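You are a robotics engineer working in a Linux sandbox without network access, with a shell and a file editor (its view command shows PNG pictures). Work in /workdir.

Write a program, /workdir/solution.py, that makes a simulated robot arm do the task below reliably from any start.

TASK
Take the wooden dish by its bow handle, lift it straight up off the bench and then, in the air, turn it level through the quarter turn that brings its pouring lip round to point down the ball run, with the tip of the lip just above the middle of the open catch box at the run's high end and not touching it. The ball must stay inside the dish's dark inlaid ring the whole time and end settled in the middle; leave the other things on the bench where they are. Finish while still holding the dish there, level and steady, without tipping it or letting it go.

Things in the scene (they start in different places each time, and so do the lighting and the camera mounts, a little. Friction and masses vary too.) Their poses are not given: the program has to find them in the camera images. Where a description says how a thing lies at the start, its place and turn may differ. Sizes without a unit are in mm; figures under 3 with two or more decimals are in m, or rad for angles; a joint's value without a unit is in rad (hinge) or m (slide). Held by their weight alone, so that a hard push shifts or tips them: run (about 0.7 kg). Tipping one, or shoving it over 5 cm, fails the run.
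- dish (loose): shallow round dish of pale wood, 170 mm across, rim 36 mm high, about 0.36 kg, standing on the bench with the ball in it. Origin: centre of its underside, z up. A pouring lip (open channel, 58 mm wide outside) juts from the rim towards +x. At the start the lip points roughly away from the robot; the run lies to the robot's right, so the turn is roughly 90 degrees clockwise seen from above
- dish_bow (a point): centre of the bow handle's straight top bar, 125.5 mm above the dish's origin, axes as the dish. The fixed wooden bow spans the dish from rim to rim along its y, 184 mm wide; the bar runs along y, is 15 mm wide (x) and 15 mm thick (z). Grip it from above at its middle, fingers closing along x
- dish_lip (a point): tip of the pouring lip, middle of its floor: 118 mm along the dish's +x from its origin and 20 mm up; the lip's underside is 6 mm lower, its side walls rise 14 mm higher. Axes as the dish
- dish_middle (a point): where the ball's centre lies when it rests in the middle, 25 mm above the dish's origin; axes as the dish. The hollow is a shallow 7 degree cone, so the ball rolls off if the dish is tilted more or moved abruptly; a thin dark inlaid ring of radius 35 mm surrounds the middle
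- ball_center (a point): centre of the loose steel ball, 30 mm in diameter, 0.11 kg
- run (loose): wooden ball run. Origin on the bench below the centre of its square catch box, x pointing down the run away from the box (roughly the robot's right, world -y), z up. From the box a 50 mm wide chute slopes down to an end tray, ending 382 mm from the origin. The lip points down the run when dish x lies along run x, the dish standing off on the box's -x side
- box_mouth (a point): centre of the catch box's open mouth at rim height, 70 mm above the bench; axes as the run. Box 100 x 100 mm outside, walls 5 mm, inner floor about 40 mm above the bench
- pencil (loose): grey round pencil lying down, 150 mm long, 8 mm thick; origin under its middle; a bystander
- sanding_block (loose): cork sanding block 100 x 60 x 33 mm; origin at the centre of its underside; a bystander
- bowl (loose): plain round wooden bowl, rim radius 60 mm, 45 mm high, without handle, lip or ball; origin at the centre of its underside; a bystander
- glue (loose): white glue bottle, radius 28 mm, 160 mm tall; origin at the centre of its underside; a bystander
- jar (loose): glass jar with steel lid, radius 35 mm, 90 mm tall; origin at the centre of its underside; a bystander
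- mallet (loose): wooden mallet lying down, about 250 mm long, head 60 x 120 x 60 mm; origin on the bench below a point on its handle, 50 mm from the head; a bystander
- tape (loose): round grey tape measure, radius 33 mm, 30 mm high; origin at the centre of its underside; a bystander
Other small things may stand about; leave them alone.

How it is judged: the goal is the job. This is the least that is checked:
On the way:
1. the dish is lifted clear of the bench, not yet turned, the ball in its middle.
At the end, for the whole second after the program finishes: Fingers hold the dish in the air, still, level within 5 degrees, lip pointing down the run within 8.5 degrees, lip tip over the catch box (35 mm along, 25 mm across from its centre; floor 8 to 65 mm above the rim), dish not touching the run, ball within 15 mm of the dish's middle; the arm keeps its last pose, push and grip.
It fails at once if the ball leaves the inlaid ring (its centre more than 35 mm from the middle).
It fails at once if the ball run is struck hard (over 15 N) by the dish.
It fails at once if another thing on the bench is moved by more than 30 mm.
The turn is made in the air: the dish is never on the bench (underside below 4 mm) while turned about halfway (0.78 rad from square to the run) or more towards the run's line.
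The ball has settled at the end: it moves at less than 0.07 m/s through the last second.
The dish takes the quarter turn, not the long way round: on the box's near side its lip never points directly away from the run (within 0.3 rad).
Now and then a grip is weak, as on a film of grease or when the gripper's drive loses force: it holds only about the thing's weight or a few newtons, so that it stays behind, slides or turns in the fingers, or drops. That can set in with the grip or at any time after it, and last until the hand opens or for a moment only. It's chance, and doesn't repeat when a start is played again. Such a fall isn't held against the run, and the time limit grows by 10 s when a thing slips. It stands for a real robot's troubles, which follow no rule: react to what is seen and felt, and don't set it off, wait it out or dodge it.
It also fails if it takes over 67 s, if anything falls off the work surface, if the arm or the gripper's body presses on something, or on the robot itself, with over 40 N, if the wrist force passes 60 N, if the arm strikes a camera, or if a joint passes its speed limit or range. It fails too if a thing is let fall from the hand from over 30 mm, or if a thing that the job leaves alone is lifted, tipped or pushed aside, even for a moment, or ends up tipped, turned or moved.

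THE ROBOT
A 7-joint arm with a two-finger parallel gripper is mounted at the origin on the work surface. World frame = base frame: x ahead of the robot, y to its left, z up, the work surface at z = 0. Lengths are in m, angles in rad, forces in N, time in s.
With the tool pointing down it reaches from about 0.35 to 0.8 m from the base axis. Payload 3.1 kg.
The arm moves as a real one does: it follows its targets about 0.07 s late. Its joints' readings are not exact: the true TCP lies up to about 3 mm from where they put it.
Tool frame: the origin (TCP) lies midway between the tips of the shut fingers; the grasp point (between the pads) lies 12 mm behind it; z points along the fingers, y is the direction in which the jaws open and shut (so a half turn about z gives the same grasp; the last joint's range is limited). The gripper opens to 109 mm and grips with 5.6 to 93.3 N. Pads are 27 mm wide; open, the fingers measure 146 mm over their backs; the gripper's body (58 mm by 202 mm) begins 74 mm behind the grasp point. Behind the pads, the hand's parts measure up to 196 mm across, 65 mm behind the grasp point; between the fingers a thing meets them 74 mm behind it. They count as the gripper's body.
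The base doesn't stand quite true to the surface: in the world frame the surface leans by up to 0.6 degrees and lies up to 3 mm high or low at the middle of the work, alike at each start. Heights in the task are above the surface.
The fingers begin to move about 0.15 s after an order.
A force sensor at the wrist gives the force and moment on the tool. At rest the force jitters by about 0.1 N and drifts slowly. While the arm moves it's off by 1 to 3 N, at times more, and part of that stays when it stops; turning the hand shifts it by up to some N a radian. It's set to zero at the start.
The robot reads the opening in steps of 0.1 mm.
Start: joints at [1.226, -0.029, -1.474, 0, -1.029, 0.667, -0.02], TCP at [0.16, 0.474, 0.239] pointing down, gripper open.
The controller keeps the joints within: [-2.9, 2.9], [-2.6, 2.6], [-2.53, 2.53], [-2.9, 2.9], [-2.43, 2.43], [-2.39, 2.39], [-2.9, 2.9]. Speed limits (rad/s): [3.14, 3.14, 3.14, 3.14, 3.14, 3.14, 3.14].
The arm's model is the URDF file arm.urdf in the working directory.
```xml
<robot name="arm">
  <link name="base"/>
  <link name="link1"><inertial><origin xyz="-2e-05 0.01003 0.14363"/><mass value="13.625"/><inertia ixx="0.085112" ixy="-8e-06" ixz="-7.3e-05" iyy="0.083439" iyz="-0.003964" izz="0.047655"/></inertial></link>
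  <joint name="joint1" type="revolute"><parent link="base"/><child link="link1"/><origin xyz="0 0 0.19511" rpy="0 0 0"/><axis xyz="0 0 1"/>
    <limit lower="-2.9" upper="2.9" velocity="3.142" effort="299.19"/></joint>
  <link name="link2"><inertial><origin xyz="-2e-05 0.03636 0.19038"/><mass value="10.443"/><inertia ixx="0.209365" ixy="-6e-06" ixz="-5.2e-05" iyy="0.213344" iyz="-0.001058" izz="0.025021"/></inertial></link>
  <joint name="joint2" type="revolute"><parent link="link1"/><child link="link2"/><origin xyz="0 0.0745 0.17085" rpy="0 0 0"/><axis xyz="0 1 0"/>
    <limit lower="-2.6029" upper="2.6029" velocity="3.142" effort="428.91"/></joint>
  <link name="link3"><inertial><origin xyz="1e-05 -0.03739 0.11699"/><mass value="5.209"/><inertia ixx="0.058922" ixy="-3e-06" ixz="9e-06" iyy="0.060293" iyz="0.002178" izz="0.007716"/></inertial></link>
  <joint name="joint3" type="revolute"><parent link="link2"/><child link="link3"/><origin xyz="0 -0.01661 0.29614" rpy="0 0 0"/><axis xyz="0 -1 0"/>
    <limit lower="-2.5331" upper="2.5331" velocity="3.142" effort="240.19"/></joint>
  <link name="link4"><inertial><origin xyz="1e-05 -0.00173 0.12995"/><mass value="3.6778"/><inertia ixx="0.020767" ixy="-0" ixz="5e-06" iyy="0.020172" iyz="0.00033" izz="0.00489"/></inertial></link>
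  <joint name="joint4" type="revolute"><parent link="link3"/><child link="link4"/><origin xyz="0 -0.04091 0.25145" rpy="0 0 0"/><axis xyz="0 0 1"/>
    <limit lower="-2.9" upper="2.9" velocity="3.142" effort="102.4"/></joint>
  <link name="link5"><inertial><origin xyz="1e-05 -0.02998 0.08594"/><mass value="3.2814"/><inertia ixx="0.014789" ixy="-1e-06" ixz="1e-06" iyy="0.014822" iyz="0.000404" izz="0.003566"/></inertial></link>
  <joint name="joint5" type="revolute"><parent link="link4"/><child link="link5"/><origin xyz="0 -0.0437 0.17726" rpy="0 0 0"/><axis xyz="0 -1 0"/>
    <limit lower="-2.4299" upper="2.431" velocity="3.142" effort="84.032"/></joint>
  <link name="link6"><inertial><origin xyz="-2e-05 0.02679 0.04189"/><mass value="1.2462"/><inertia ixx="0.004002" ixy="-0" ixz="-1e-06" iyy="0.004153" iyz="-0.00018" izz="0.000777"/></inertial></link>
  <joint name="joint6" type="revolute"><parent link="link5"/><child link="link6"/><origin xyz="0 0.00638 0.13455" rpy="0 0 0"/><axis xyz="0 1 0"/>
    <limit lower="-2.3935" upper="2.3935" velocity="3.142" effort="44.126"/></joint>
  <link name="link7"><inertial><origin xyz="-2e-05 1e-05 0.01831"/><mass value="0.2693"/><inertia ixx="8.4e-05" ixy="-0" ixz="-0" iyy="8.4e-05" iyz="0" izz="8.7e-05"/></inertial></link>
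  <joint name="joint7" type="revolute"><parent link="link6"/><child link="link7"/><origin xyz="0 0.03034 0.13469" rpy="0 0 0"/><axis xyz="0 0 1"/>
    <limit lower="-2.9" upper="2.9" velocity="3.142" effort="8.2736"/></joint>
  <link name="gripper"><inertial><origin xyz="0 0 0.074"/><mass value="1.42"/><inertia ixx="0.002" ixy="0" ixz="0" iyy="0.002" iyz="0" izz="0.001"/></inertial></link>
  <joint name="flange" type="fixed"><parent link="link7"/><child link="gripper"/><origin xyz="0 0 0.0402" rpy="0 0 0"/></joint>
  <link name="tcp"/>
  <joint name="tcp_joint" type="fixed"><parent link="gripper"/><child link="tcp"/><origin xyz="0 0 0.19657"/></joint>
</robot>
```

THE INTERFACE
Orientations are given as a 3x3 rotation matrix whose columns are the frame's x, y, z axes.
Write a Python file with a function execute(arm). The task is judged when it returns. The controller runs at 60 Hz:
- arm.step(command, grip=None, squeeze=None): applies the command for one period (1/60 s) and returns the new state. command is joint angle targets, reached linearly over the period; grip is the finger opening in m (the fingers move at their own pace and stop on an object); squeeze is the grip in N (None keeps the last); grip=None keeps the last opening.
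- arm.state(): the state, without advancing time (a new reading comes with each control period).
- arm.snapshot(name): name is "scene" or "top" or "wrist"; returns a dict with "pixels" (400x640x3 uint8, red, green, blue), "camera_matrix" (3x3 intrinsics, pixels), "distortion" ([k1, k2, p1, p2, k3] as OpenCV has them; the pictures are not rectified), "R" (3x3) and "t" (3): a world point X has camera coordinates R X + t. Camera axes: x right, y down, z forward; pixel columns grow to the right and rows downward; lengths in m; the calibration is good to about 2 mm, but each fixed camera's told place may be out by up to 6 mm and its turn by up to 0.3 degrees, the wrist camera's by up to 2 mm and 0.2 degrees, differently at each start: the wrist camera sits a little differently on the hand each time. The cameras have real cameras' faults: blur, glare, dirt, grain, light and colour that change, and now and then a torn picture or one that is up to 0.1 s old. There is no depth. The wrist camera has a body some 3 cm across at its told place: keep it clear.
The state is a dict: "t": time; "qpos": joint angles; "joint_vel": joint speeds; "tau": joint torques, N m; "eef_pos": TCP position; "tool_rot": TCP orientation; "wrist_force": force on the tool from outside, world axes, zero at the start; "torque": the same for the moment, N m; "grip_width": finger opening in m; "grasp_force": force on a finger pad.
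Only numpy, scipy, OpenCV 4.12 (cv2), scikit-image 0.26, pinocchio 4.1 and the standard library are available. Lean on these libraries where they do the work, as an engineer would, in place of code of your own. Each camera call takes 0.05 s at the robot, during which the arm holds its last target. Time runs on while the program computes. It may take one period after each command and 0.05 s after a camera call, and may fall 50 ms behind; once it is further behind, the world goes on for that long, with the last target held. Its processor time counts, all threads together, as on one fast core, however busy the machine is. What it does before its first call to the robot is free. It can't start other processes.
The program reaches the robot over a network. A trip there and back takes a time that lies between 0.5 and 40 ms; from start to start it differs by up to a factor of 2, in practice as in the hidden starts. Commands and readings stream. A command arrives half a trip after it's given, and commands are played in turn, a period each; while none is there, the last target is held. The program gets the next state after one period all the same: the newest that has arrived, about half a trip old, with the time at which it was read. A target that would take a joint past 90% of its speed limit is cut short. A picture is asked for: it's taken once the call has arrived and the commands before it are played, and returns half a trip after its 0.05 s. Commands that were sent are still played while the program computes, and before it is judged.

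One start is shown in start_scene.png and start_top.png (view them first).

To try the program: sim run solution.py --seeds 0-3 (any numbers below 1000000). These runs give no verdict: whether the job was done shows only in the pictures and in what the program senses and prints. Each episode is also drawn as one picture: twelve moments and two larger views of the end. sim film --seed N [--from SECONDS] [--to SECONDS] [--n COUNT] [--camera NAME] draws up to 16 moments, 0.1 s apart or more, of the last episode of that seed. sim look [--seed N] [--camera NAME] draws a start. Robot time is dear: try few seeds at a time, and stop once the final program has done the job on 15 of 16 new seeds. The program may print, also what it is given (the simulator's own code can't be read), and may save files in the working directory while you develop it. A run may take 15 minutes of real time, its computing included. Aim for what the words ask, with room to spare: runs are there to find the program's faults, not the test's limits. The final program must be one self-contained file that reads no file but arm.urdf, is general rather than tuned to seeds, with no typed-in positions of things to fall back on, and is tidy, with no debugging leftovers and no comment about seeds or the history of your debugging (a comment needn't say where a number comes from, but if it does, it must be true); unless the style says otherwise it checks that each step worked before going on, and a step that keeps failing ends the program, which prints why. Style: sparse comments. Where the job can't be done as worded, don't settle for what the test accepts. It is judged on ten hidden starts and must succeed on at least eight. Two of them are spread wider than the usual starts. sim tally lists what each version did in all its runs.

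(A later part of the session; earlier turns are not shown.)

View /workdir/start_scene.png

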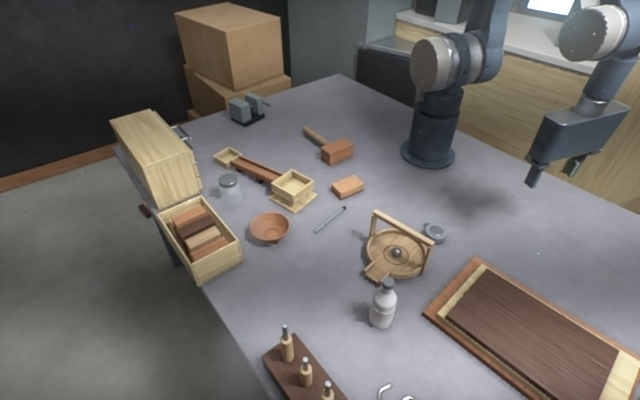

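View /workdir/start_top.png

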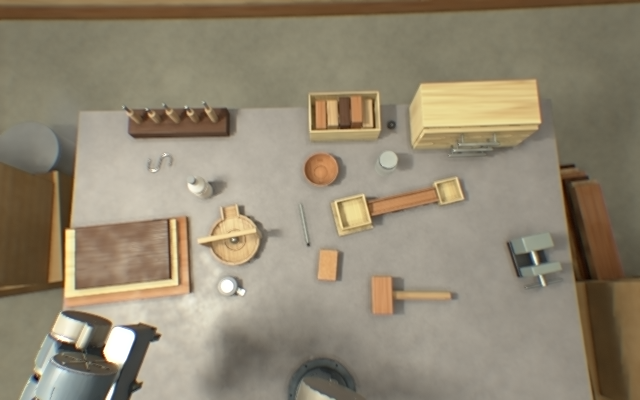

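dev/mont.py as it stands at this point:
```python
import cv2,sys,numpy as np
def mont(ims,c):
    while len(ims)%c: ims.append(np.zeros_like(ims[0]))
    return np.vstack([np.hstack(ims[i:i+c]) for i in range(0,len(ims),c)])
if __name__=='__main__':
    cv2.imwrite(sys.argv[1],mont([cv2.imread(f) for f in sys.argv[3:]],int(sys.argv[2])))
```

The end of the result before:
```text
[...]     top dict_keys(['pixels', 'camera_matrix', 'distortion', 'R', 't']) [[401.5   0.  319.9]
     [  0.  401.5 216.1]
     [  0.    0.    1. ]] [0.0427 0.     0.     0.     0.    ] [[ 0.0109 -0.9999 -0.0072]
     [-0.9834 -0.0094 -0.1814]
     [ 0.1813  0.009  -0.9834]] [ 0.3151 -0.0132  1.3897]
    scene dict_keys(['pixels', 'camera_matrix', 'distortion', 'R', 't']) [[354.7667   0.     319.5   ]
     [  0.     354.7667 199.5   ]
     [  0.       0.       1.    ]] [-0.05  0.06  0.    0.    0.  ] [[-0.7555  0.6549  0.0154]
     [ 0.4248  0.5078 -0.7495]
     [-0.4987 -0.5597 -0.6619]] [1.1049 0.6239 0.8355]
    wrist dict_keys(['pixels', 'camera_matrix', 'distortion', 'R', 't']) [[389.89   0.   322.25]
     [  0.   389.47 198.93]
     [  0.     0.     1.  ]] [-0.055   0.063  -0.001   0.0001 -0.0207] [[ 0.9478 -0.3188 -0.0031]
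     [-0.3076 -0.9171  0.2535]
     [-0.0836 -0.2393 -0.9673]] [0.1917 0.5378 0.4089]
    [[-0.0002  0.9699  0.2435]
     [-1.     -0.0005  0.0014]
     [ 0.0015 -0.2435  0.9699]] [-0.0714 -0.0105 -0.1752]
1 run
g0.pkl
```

```bash
cd /workdir; cat > dev/t.py <<'E'
import pickle,cv2,numpy as np
d=pickle.load(open('data/g0.pkl','rb'));c=d['top']
def bp(c,u,v,z):
    p=cv2.undistortPoints(np.array([[[u,v]]],float),c['camera_matrix'],c['distortion'])[0,0]
    r=c['R'].T@np.r_[p,1];o=-c['R'].T@c['t'];return o+r*(z-o[2])/r[2]
k=1920/1882
for u,v,z in[(262,216,.025),(265,184,.02),(379,186,.07),(476,211,.03),(198,190,0.02)]:print(bp(c,u*k,v*k,z))
a=cv2.resize(c['pixels'][130:310,170:520,::-1],None,fx=4,fy=4,interpolation=cv2.INTER_CUBIC)
b=cv2.resize(d['scene']['pixels'][120:330,120:470,::-1],None,fx=4,fy=4,interpolation=cv2.INTER_CUBIC)
cv2.imwrite('dev/m.png',np.vstack([a,b]))
E
python3 dev/t.py
```

View /workdir/dev/m.png

```text
[0.55007281 0.18063971 0.025     ]
[0.66746646 0.17459494 0.02      ]
[ 0.65100778 -0.2254039   0.07      ]
[ 0.57414727 -0.56584821  0.03      ]
[0.64295007 0.41273059 0.02      ]
```

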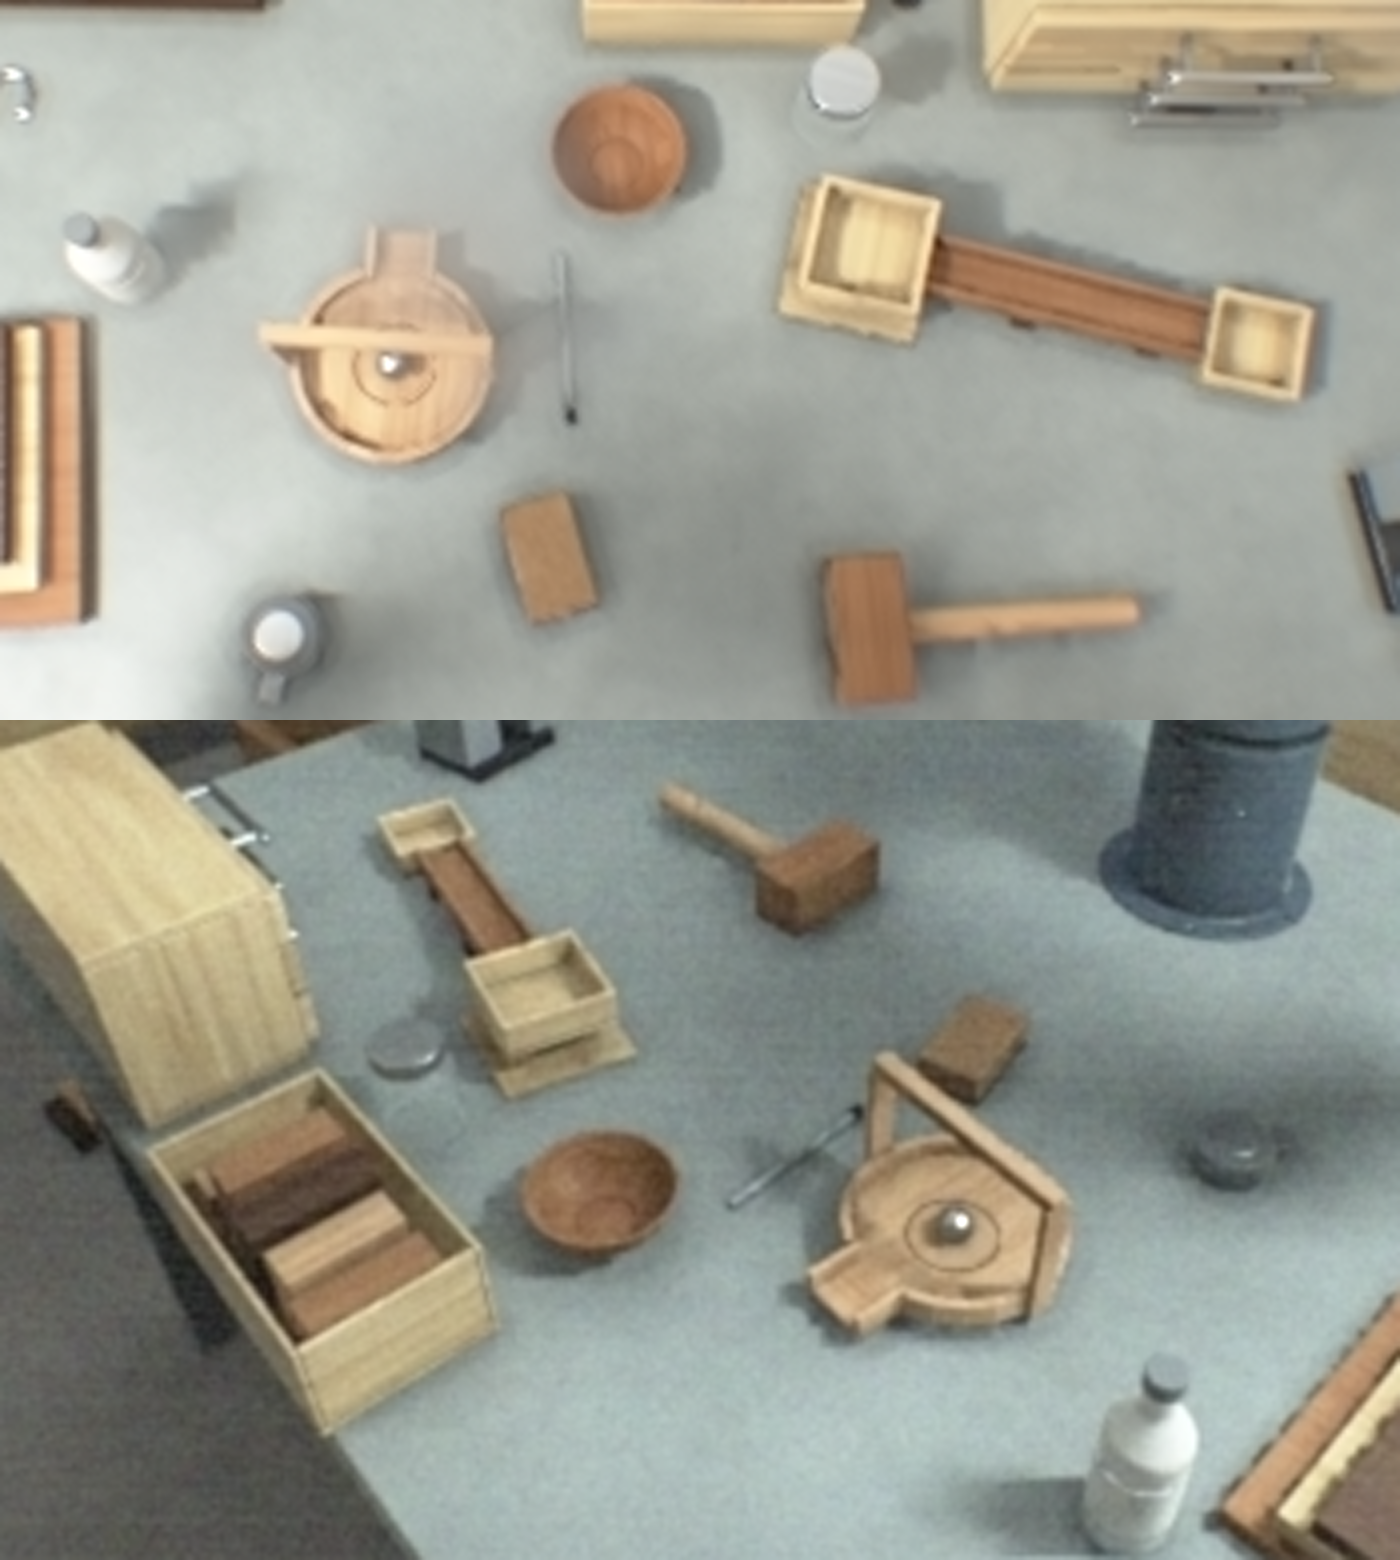

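```bash
cd /workdir; cat > dev/grab1.py <<'E'
import numpy as np,pickle,time,pinocchio as pin
m=pin.buildModelFromUrdf('arm.urdf');D=m.createData();F=m.getFrameId('tcp')
Q0=np.array([1.226,-0.029,-1.474,0,-1.029,0.667,-0.02])
def down(a):
    c,s=np.cos(a),np.sin(a);return np.array([[c,s,0],[s,-c,0],[0,0,-1.]])
def ik(q,p,R):
    for i in range(3):
        J=pin.computeFrameJacobian(m,D,q,F,pin.LOCAL_WORLD_ALIGNED);pin.framesForwardKinematics(m,D,q);T=D.oMf[F]
        e=np.r_[p-T.translation,pin.log3(R@T.rotation.T)]
        q=q+J.T@np.linalg.solve(J@J.T+1e-6*np.eye(6),e)
    return q
def execute(arm):
    np.set_printoptions(precision=4,suppress=True,linewidth=200)
    s=arm.state();S={'q':s['qpos'].copy(),'p':np.r_[s['eef_pos'],np.arctan2(s['tool_rot'][1,0],s['tool_rot'][0,0])]}
    out=[];log=[]
    def mv(p,T,**k):
        p=np.array(p);p0=S['p'];n=int(T*60)
        for i in range(1,n+1):
            u=i/n;u=u**3*(10-15*u+6*u*u);x=p0+(p-p0)*u
            S['q']=ik(S['q'],x[:3],down(x[3]));log.append((x,arm.step(S['q'],**k)))
        S['p']=p
        for i in range(20):s=arm.step(S['q']);log.append((p,s))
        print(p,s['eef_pos']-p[:3],S['q'],s['qpos']-S['q'],s['wrist_force'],s['torque'],s['grip_width'],s['grasp_force'])
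        out.append({'s':s,**{n:arm.snapshot(n) for n in('wrist','scene','top')}})
    mv([.5,.15,.3,-1.6],2)
    mv([.62,-.26,.25,-3.35],2)
    mv([.64,-.24,.16,-3.35],1)
    mv([.64,-.24,.22,-1.8],1.5)
    mv([.55,.18,.22,-3.2],2)
    mv([.55,.18,.22,-1.63],1.5)
    mv([.55,.18,.16,-1.63],1)
    mv([.55,.18,.113,-1.63],1)
    pickle.dump((out,log),open('/workdir/data/g1.pkl','wb'))
E
sim run dev/grab1.py --seeds 0; python3 -c "
import pickle,cv2,sys;sys.path.append('dev');from mont import *
o,l=pickle.load(open('data/g1.pkl','rb'))
cv2.imwrite('dev/m.png',mont([cv2.resize(x['wrist']['pixels'][:320,:,::-1],None,fx=1.5,fy=1.5,interpolation=2) for x in o],2))"
```

View /workdir/dev/m.png

```text
seed 0: ran (17.52 s)
  peaks (forces smoothed over 0.04 s; joint_speed as a share of its limit): {'wrist_N': 1.72, 'joint_speed': 0.62}
  printed:
    [ 0.5   0.15  0.3  -1.6 ] [-0.0002 -0.      0.0003] [ 0.2723  0.0349 -1.2906  0.     -1.0246  0.7914 -1.2693] [ 0.0003 -0.001  -0.0004 -0.0003 -0.0003 -0.0001 -0.0001] [-0.4159  0.2929 -0.2369] [0.003  0.0241 0.0029] 0.109326 0.0
    [ 0.62 -0.26  0.25 -3.35] [-0.0002 -0.0002 -0.0001] [-0.412   0.4941 -0.9052  0.     -0.7932  0.949  -0.2035] [-0.0003 -0.     -0.0002 -0.0002 -0.0001 -0.      0.0001] [ 0.4111 -1.0462 -0.1892] [-0.0518  0.0068  0.0091] 0.109326 0.0
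    [ 0.64 -0.24  0.16 -3.35] [ 0.0004 -0.0001  0.0003] [-0.3734  0.5523 -1.009   0.     -0.7493  0.8311 -0.165 ] [-0.      0.      0.0006  0.0001  0.0004 -0.      0.    ] [ 0.8772 -0.7253  0.0438] [-0.0515  0.002   0.0033] 0.109326 0.0
    [ 0.64 -0.24  0.22 -1.8 ] [ 0.0001  0.     -0.0002] [-0.3734  0.5336 -0.9161  0.     -0.7695  0.9224 -1.715 ] [ 0.      0.0001 -0.0003  0.0001  0.0002 -0.0004  0.    ] [-0.3153 -0.0053  0.0574] [-0.0137  0.025  -0.0165] 0.109326 0.0
    [ 0.55  0.18  0.22 -3.2 ] [-0.0001  0.0002  0.0002] [ 0.299   0.2078 -1.2801  0.     -0.9181  0.7355  0.3574] [ 0.0003 -0.0006 -0.0002  0.0001 -0.0002 -0.0002  0.    ] [ 0.5211 -0.6277  0.0767] [-0.0478 -0.0051 -0.0039] 0.109326 0.0
    [ 0.55  0.18  0.22 -1.63] [-0.  0.  0.] [ 0.299   0.2078 -1.2801 -0.     -0.9181  0.7355 -1.2126] [-0.     -0.      0.      0.0001 -0.     -0.      0.    ] [-0.2288  0.0967  0.0351] [-0.0116  0.0296  0.0119] 0.109326 0.0
    [ 0.55  0.18  0.16 -1.63] [0.0004 0.0002 0.0003] [ 0.299   0.2348 -1.3716  0.     -0.8865  0.6486 -1.2126] [ 0.     -0.      0.0004  0.0001  0.0003 -0.0001  0.    ] [-0.2196  0.0845  0.2025] [-0.0105  0.0224 -0.0058] 0.109326 0.0
    [ 0.55   0.18   0.113 -1.63 ] [0.0003 0.     0.0002] [ 0.299   0.2697 -1.4296 -0.     -0.8551  0.5872 -1.2126] [ 0.     -0.      0.0003 -0.0002  0.0002 -0.0001  0.    ] [-0.3152  0.355   0.0783] [-0.0065  0.0204  0.0053] 0.109326 0.0
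seed 0 drawn, picture: /workdir/pics/film_2_0.png
1 run
```

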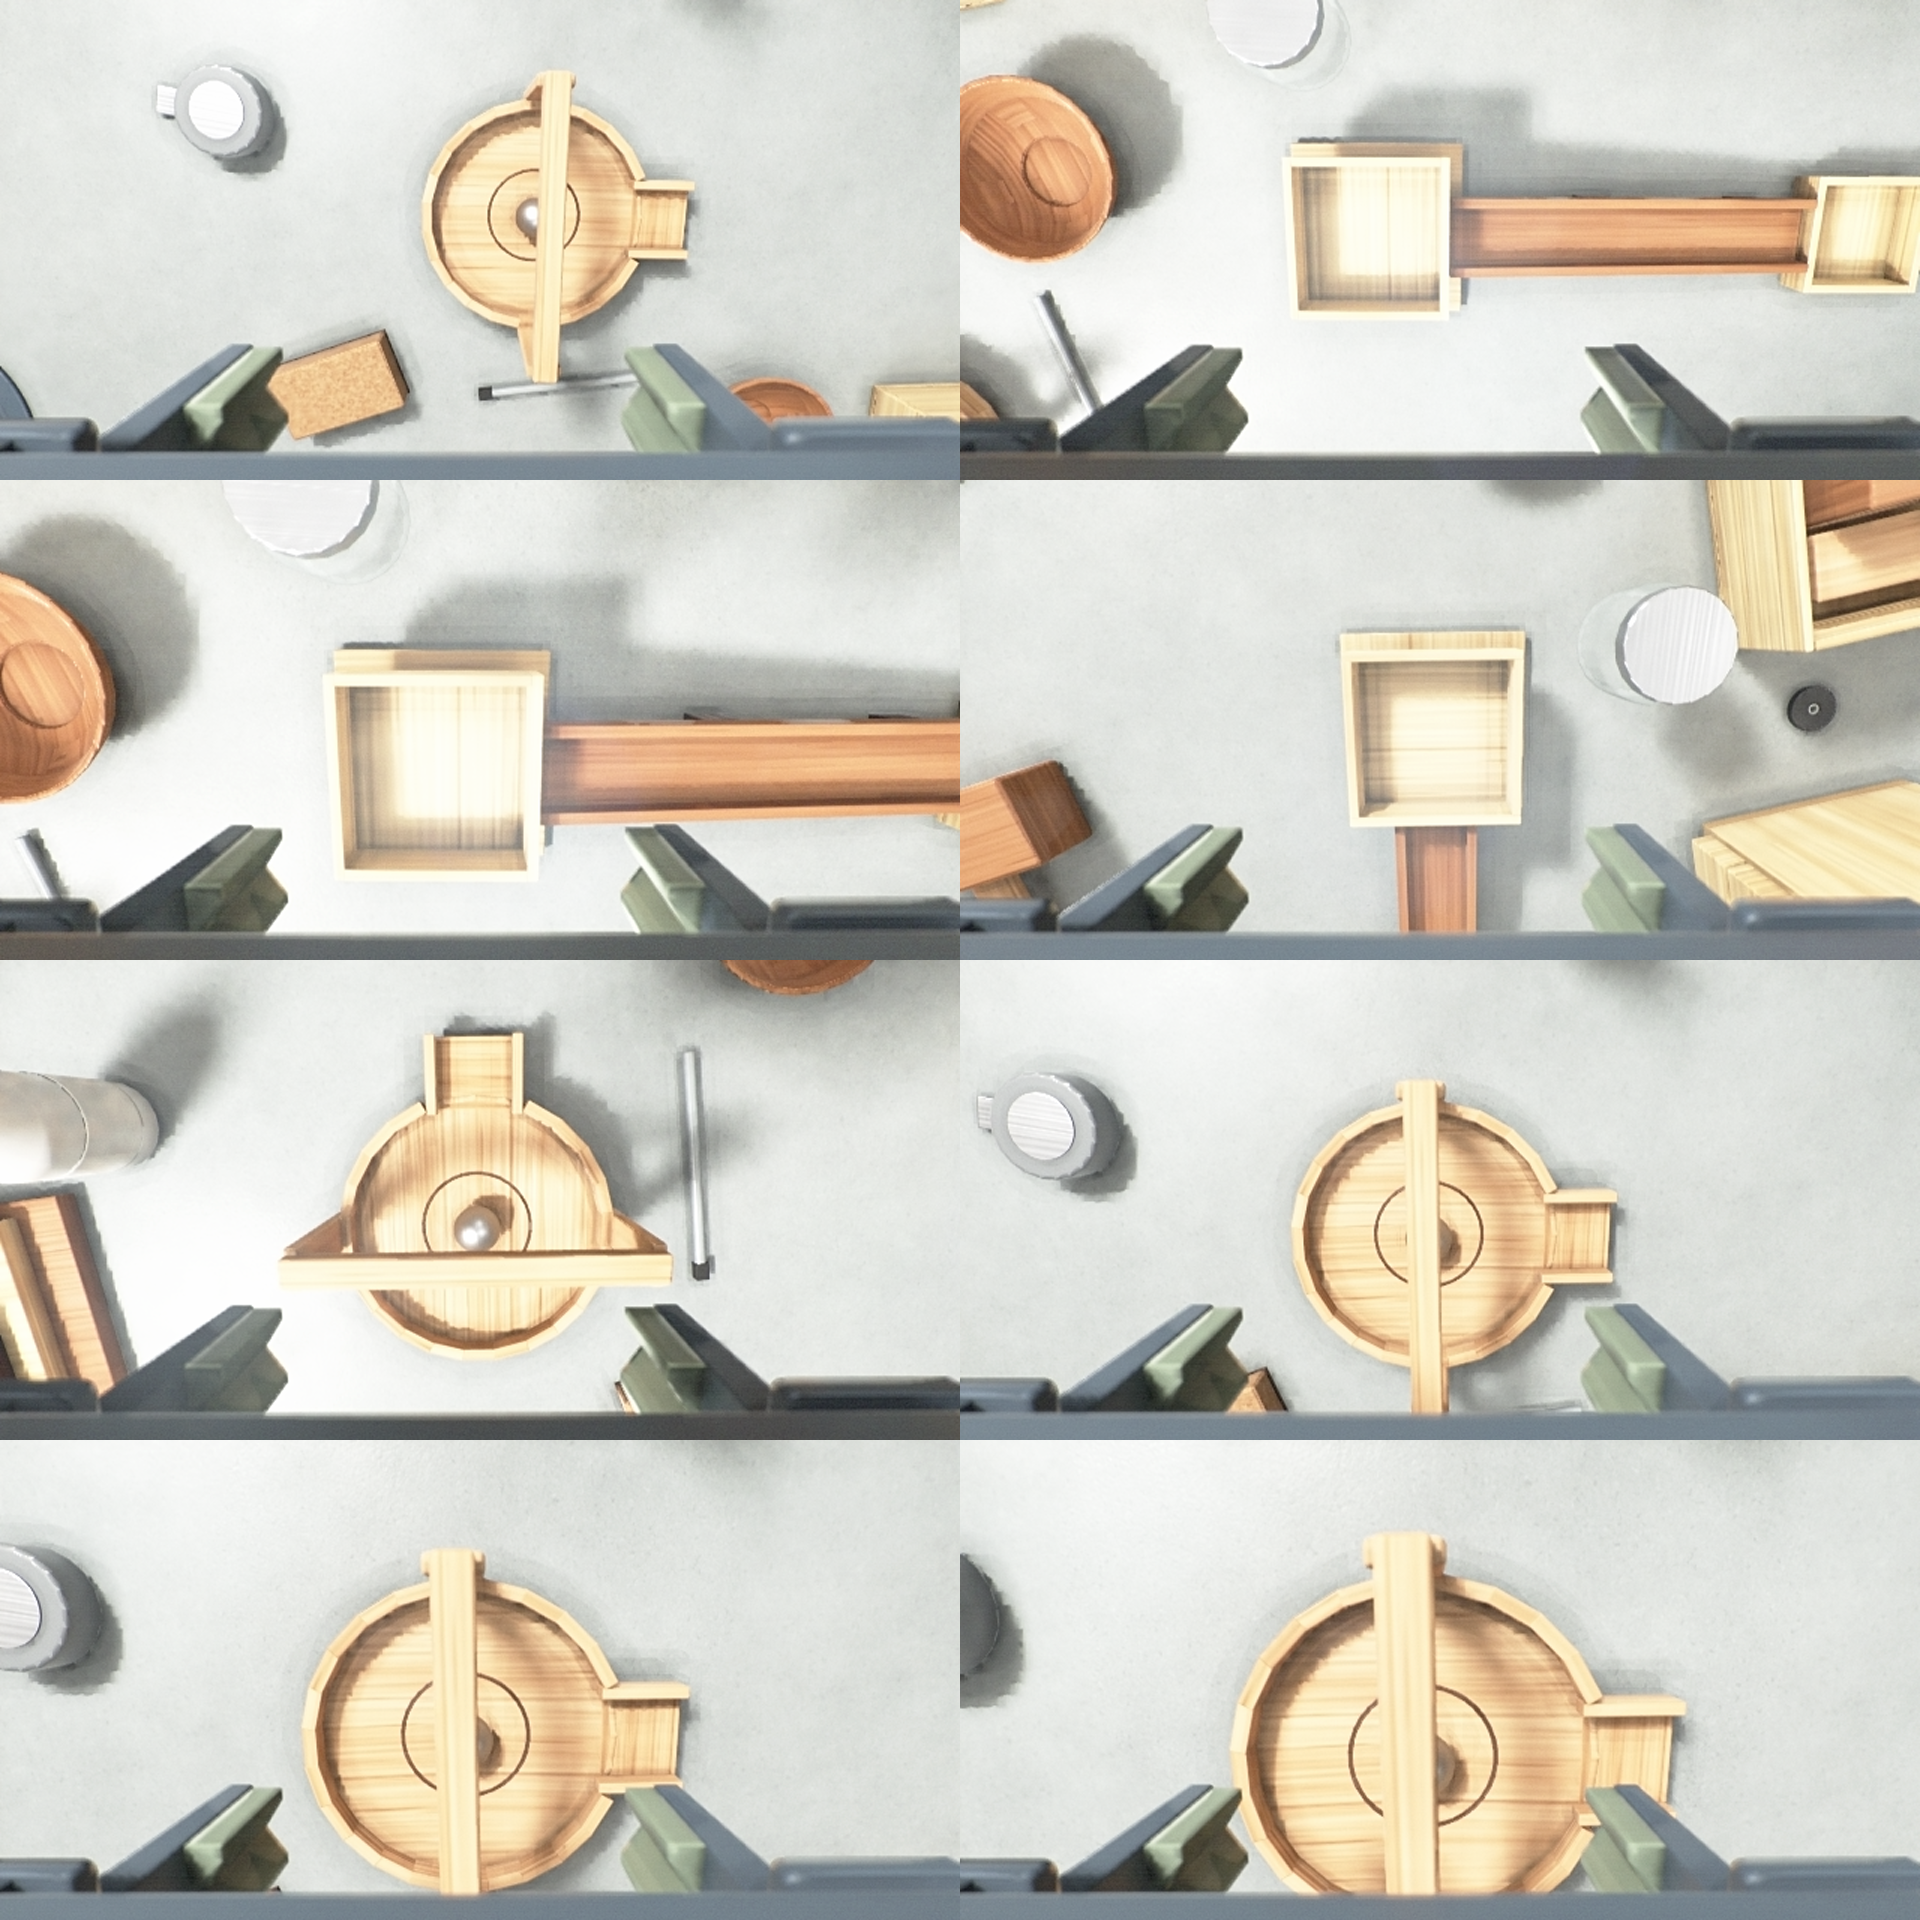

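```bash
cd /workdir; cat > dev/t.py <<'E'
import pickle,cv2,numpy as np
np.set_printoptions(precision=4,suppress=True)
o,l=pickle.load(open('data/g1.pkl','rb'));g=pickle.load(open('data/g0.pkl','rb'))
def ray(c,u,v):
    p=cv2.undistortPoints(np.array([[[u,v]]],float),c['camera_matrix'],c['distortion'])[0,0]
    return -c['R'].T@c['t'],c['R'].T@np.r_[p,1]
def bp(c,u,v,z):
    o,r=ray(c,u,v);return o+r*(z-o[2])/r[2]
c=o[2]['wrist'];P=np.array([bp(c,u/1.5-.17,(v-480)/1.5-.17,.07) for u,v in[(323,674),(544,672),(539,880),(333,881)]]);print(P,P.mean(0),np.linalg.norm(P-np.roll(P,1,0),axis=1));d=P[1]+P[2]-P[0]-P[3];ry=np.arctan2(d[1],d[0]);print(ry);rp=P.mean(0)
c=o[4]['wrist'];P=np.array([bp(c,u/1.5-.17,(v-960)/1.5-.17,.133) for u,v in[(279,1274),(672,1269)]]);print(P,P.mean(0));d=P[0]-P[1];dy=np.arctan2(d[1],d[0])-np.pi/2;dp=P.mean(0);print(dy)
def rect(c,p,a,z,xr,yr,s):
    X,Y=np.meshgrid(np.arange(xr[0],xr[1],1/s),np.arange(yr[0],yr[1],1/s))
    Z=z(X) if callable(z) else X*0+z
    W=np.stack([p[0]*1e3+X*np.cos(a)-Y*np.sin(a),p[1]*1e3+X*np.sin(a)+Y*np.cos(a),Z],-1)/1e3
    uv=cv2.projectPoints(W.reshape(-1,3),cv2.Rodrigues(c['R'])[0],c['t'],c['camera_matrix'],c['distortion'])[0].reshape(*X.shape,2).astype('f4')
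    im=cv2.remap(c['pixels'][...,::-1].copy(),uv,None,2)
    for x in range(xr[0],xr[1],10):
        for y in range(yr[0],yr[1],10): cv2.circle(im,(int((x-xr[0])*s),int((y-yr[0])*s)),2 if x%50==0 and y%50==0 else 1,(255,0,0) if x and y else (0,0,255),-1)
    return im
a=np.hstack([rect(o[i]['wrist'],dp,dy,z,(-100,140),(-100,100),2.5) for i,z in[(4,36),(6,36),(4,14)]])
f=lambda X:np.interp(X,[50,300],[52,30])
b=[np.hstack([rect(c,rp,ry,z,(-70,410),(-80,80),1.875)[:,:900] for c in (o[1]['wrist'],g['scene'])]) for z in(8,30,45,70)]
cv2.imwrite('dev/m.png',np.vstack([a]+b))
E
python3 dev/t.py
```

View /workdir/dev/m.png

```text
[[ 0.7056 -0.1903  0.07  ]
 [ 0.6858 -0.2878  0.07  ]
 [ 0.5873 -0.2671  0.07  ]
 [ 0.6075 -0.1677  0.07  ]] [ 0.6465 -0.2282  0.07  ] [0.1007 0.0994 0.1007 0.1014]
-1.7713878194344745
[[0.5529 0.2659 0.133 ]
 [0.5447 0.0822 0.133 ]] [0.5488 0.1741 0.133 ]
-0.04425782198912609
```

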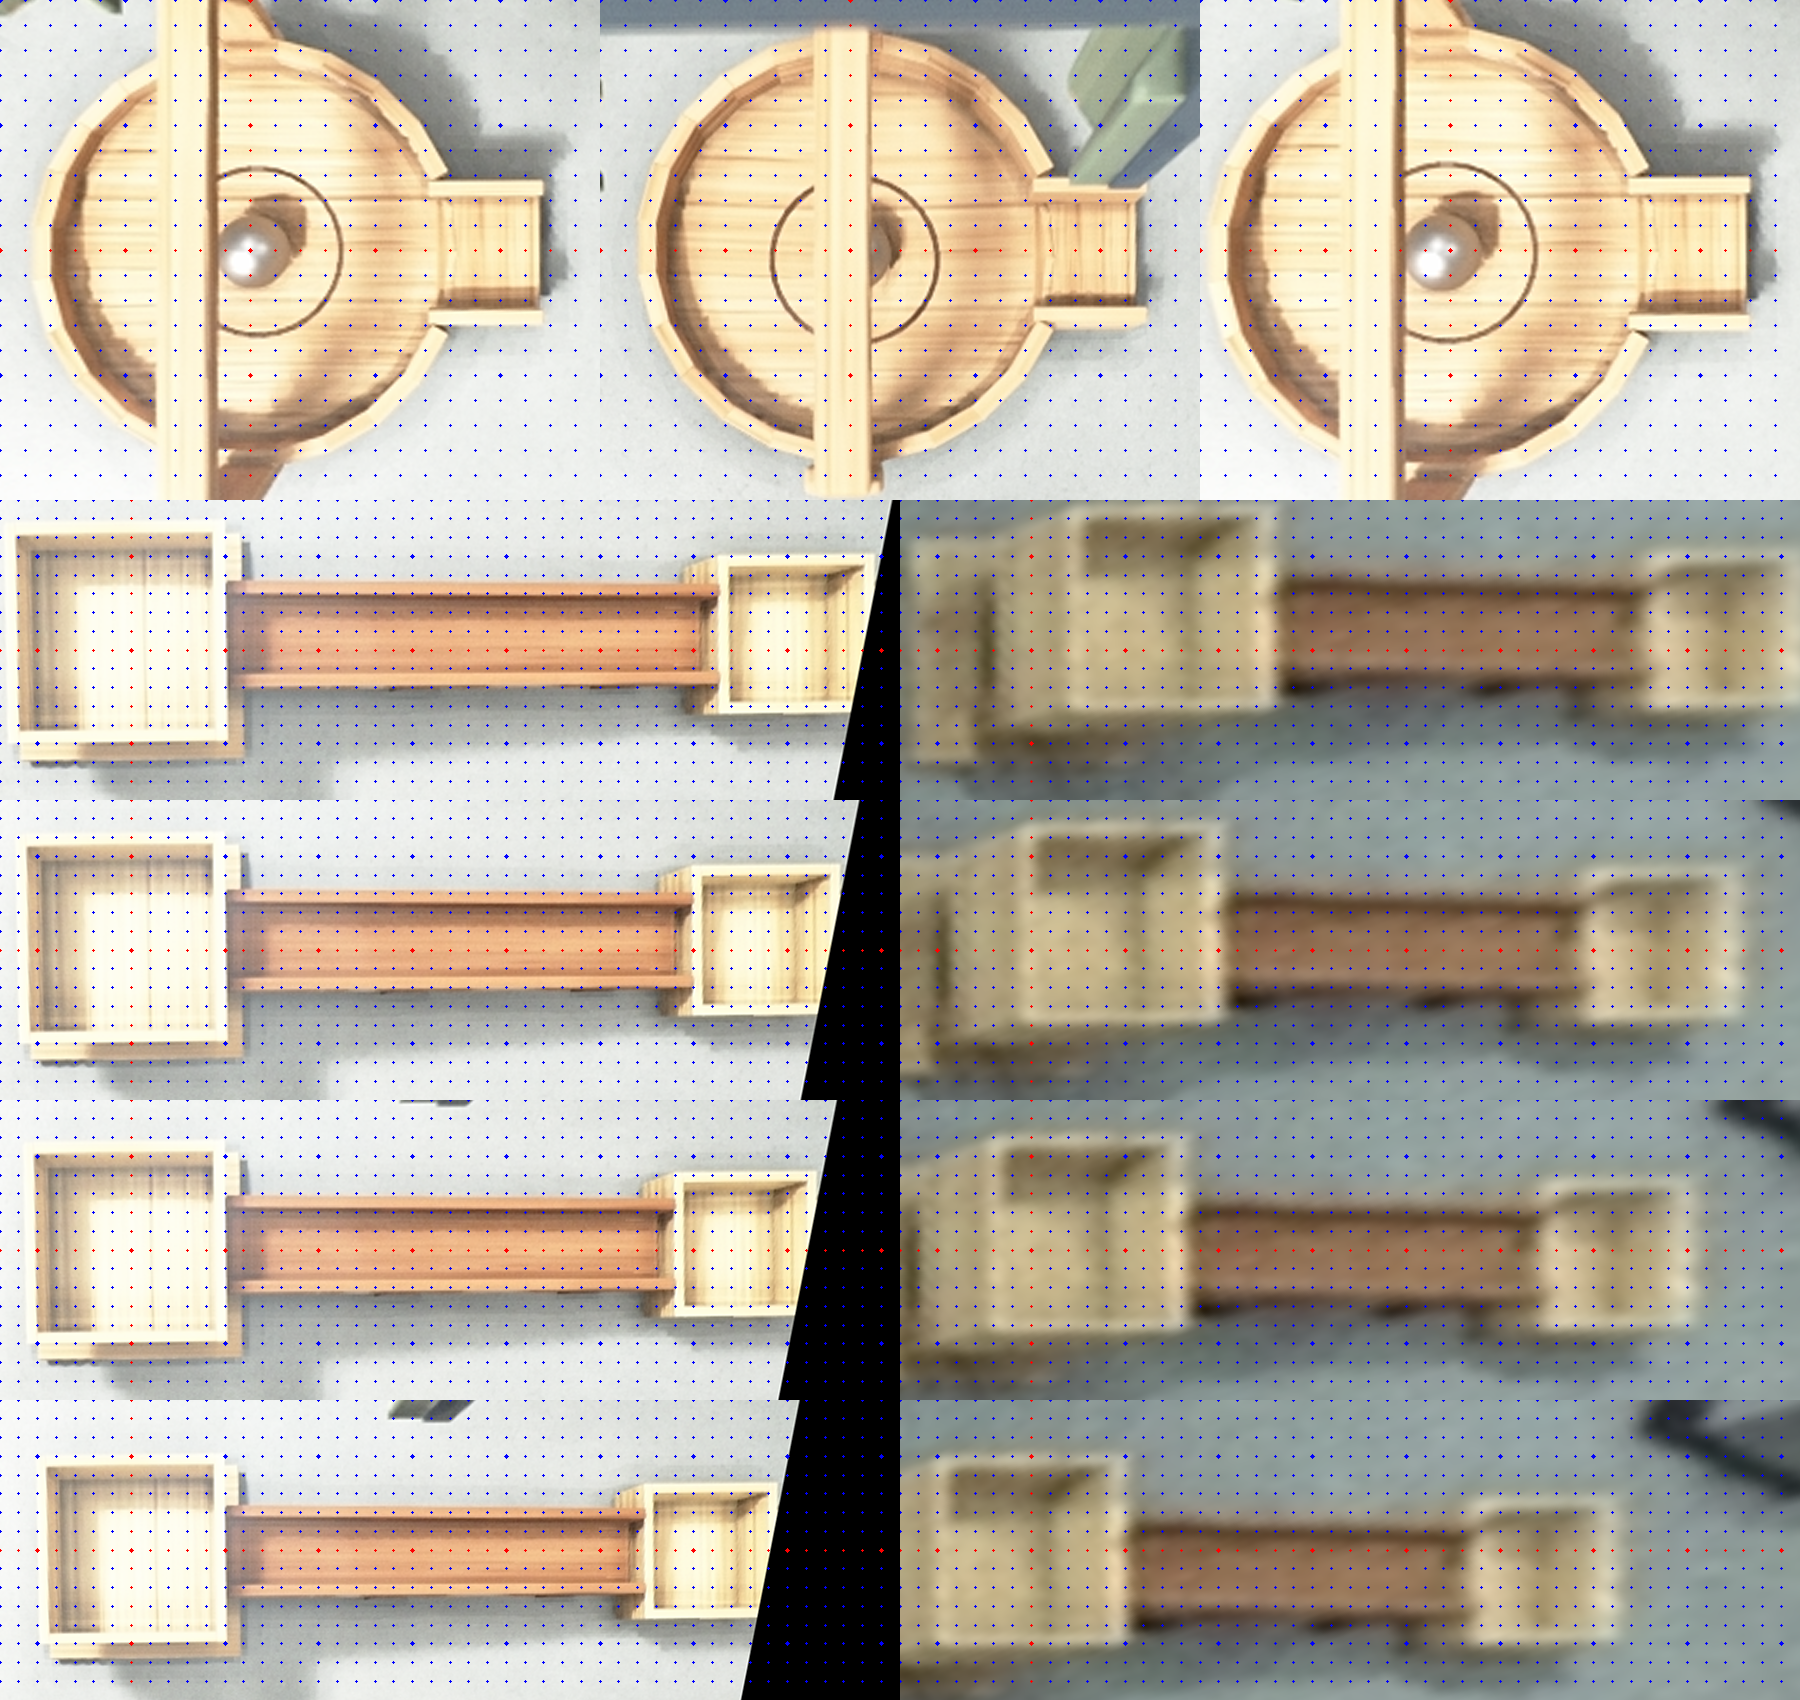

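```bash
cd /workdir; cat > dev/grab2.py <<'E'
import pickle,time
def execute(arm):
    d={n:[arm.snapshot(n) for _ in range(3)] for n in('top','scene')}
    f='/workdir/data/s_%d.pkl'%(time.time()*1e3);pickle.dump(d,open(f,'wb'));print(f)
E
sim run dev/grab2.py --seeds 0-19 > dev/o.txt; head -8 dev/o.txt; awk '/^seed .*ran/{s=$2+0} /data\/s_/{printf "mv %s data/start%02d.pkl\n",$1,s}' dev/o.txt | sh; ls data
python3 -c "
import pickle,cv2,sys,glob;sys.path.append('dev');from mont import *
cv2.imwrite('dev/m.png',mont([np.median([c['pixels'] for c in pickle.load(open(f,'rb'))['scene']],0).astype('u1')[60:,80:560,::-1] for f in sorted(glob.glob('data/start*'))],4))"
```

View /workdir/dev/m.png

```text
seed 0: ran (1.68 s)
  peaks (forces smoothed over 0.04 s; joint_speed as a share of its limit): {'wrist_N': 0.05, 'joint_speed': 0.0}
  printed:
    /workdir/data/s_1799188140792.pkl
seed 1: ran (1.67 s)
  peaks (forces smoothed over 0.04 s; joint_speed as a share of its limit): {'wrist_N': 0.05, 'joint_speed': 0.0}
  printed:
    /workdir/data/s_1799188140957.pkl
g0.pkl
g1.pkl
start00.pkl
start01.pkl
start02.pkl
start03.pkl
start04.pkl
start05.pkl
start06.pkl
start07.pkl
start08.pkl
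start09.pkl
start10.pkl
start11.pkl
start12.pkl
start13.pkl
start14.pkl
start15.pkl
start16.pkl
start17.pkl
start18.pkl
start19.pkl
```

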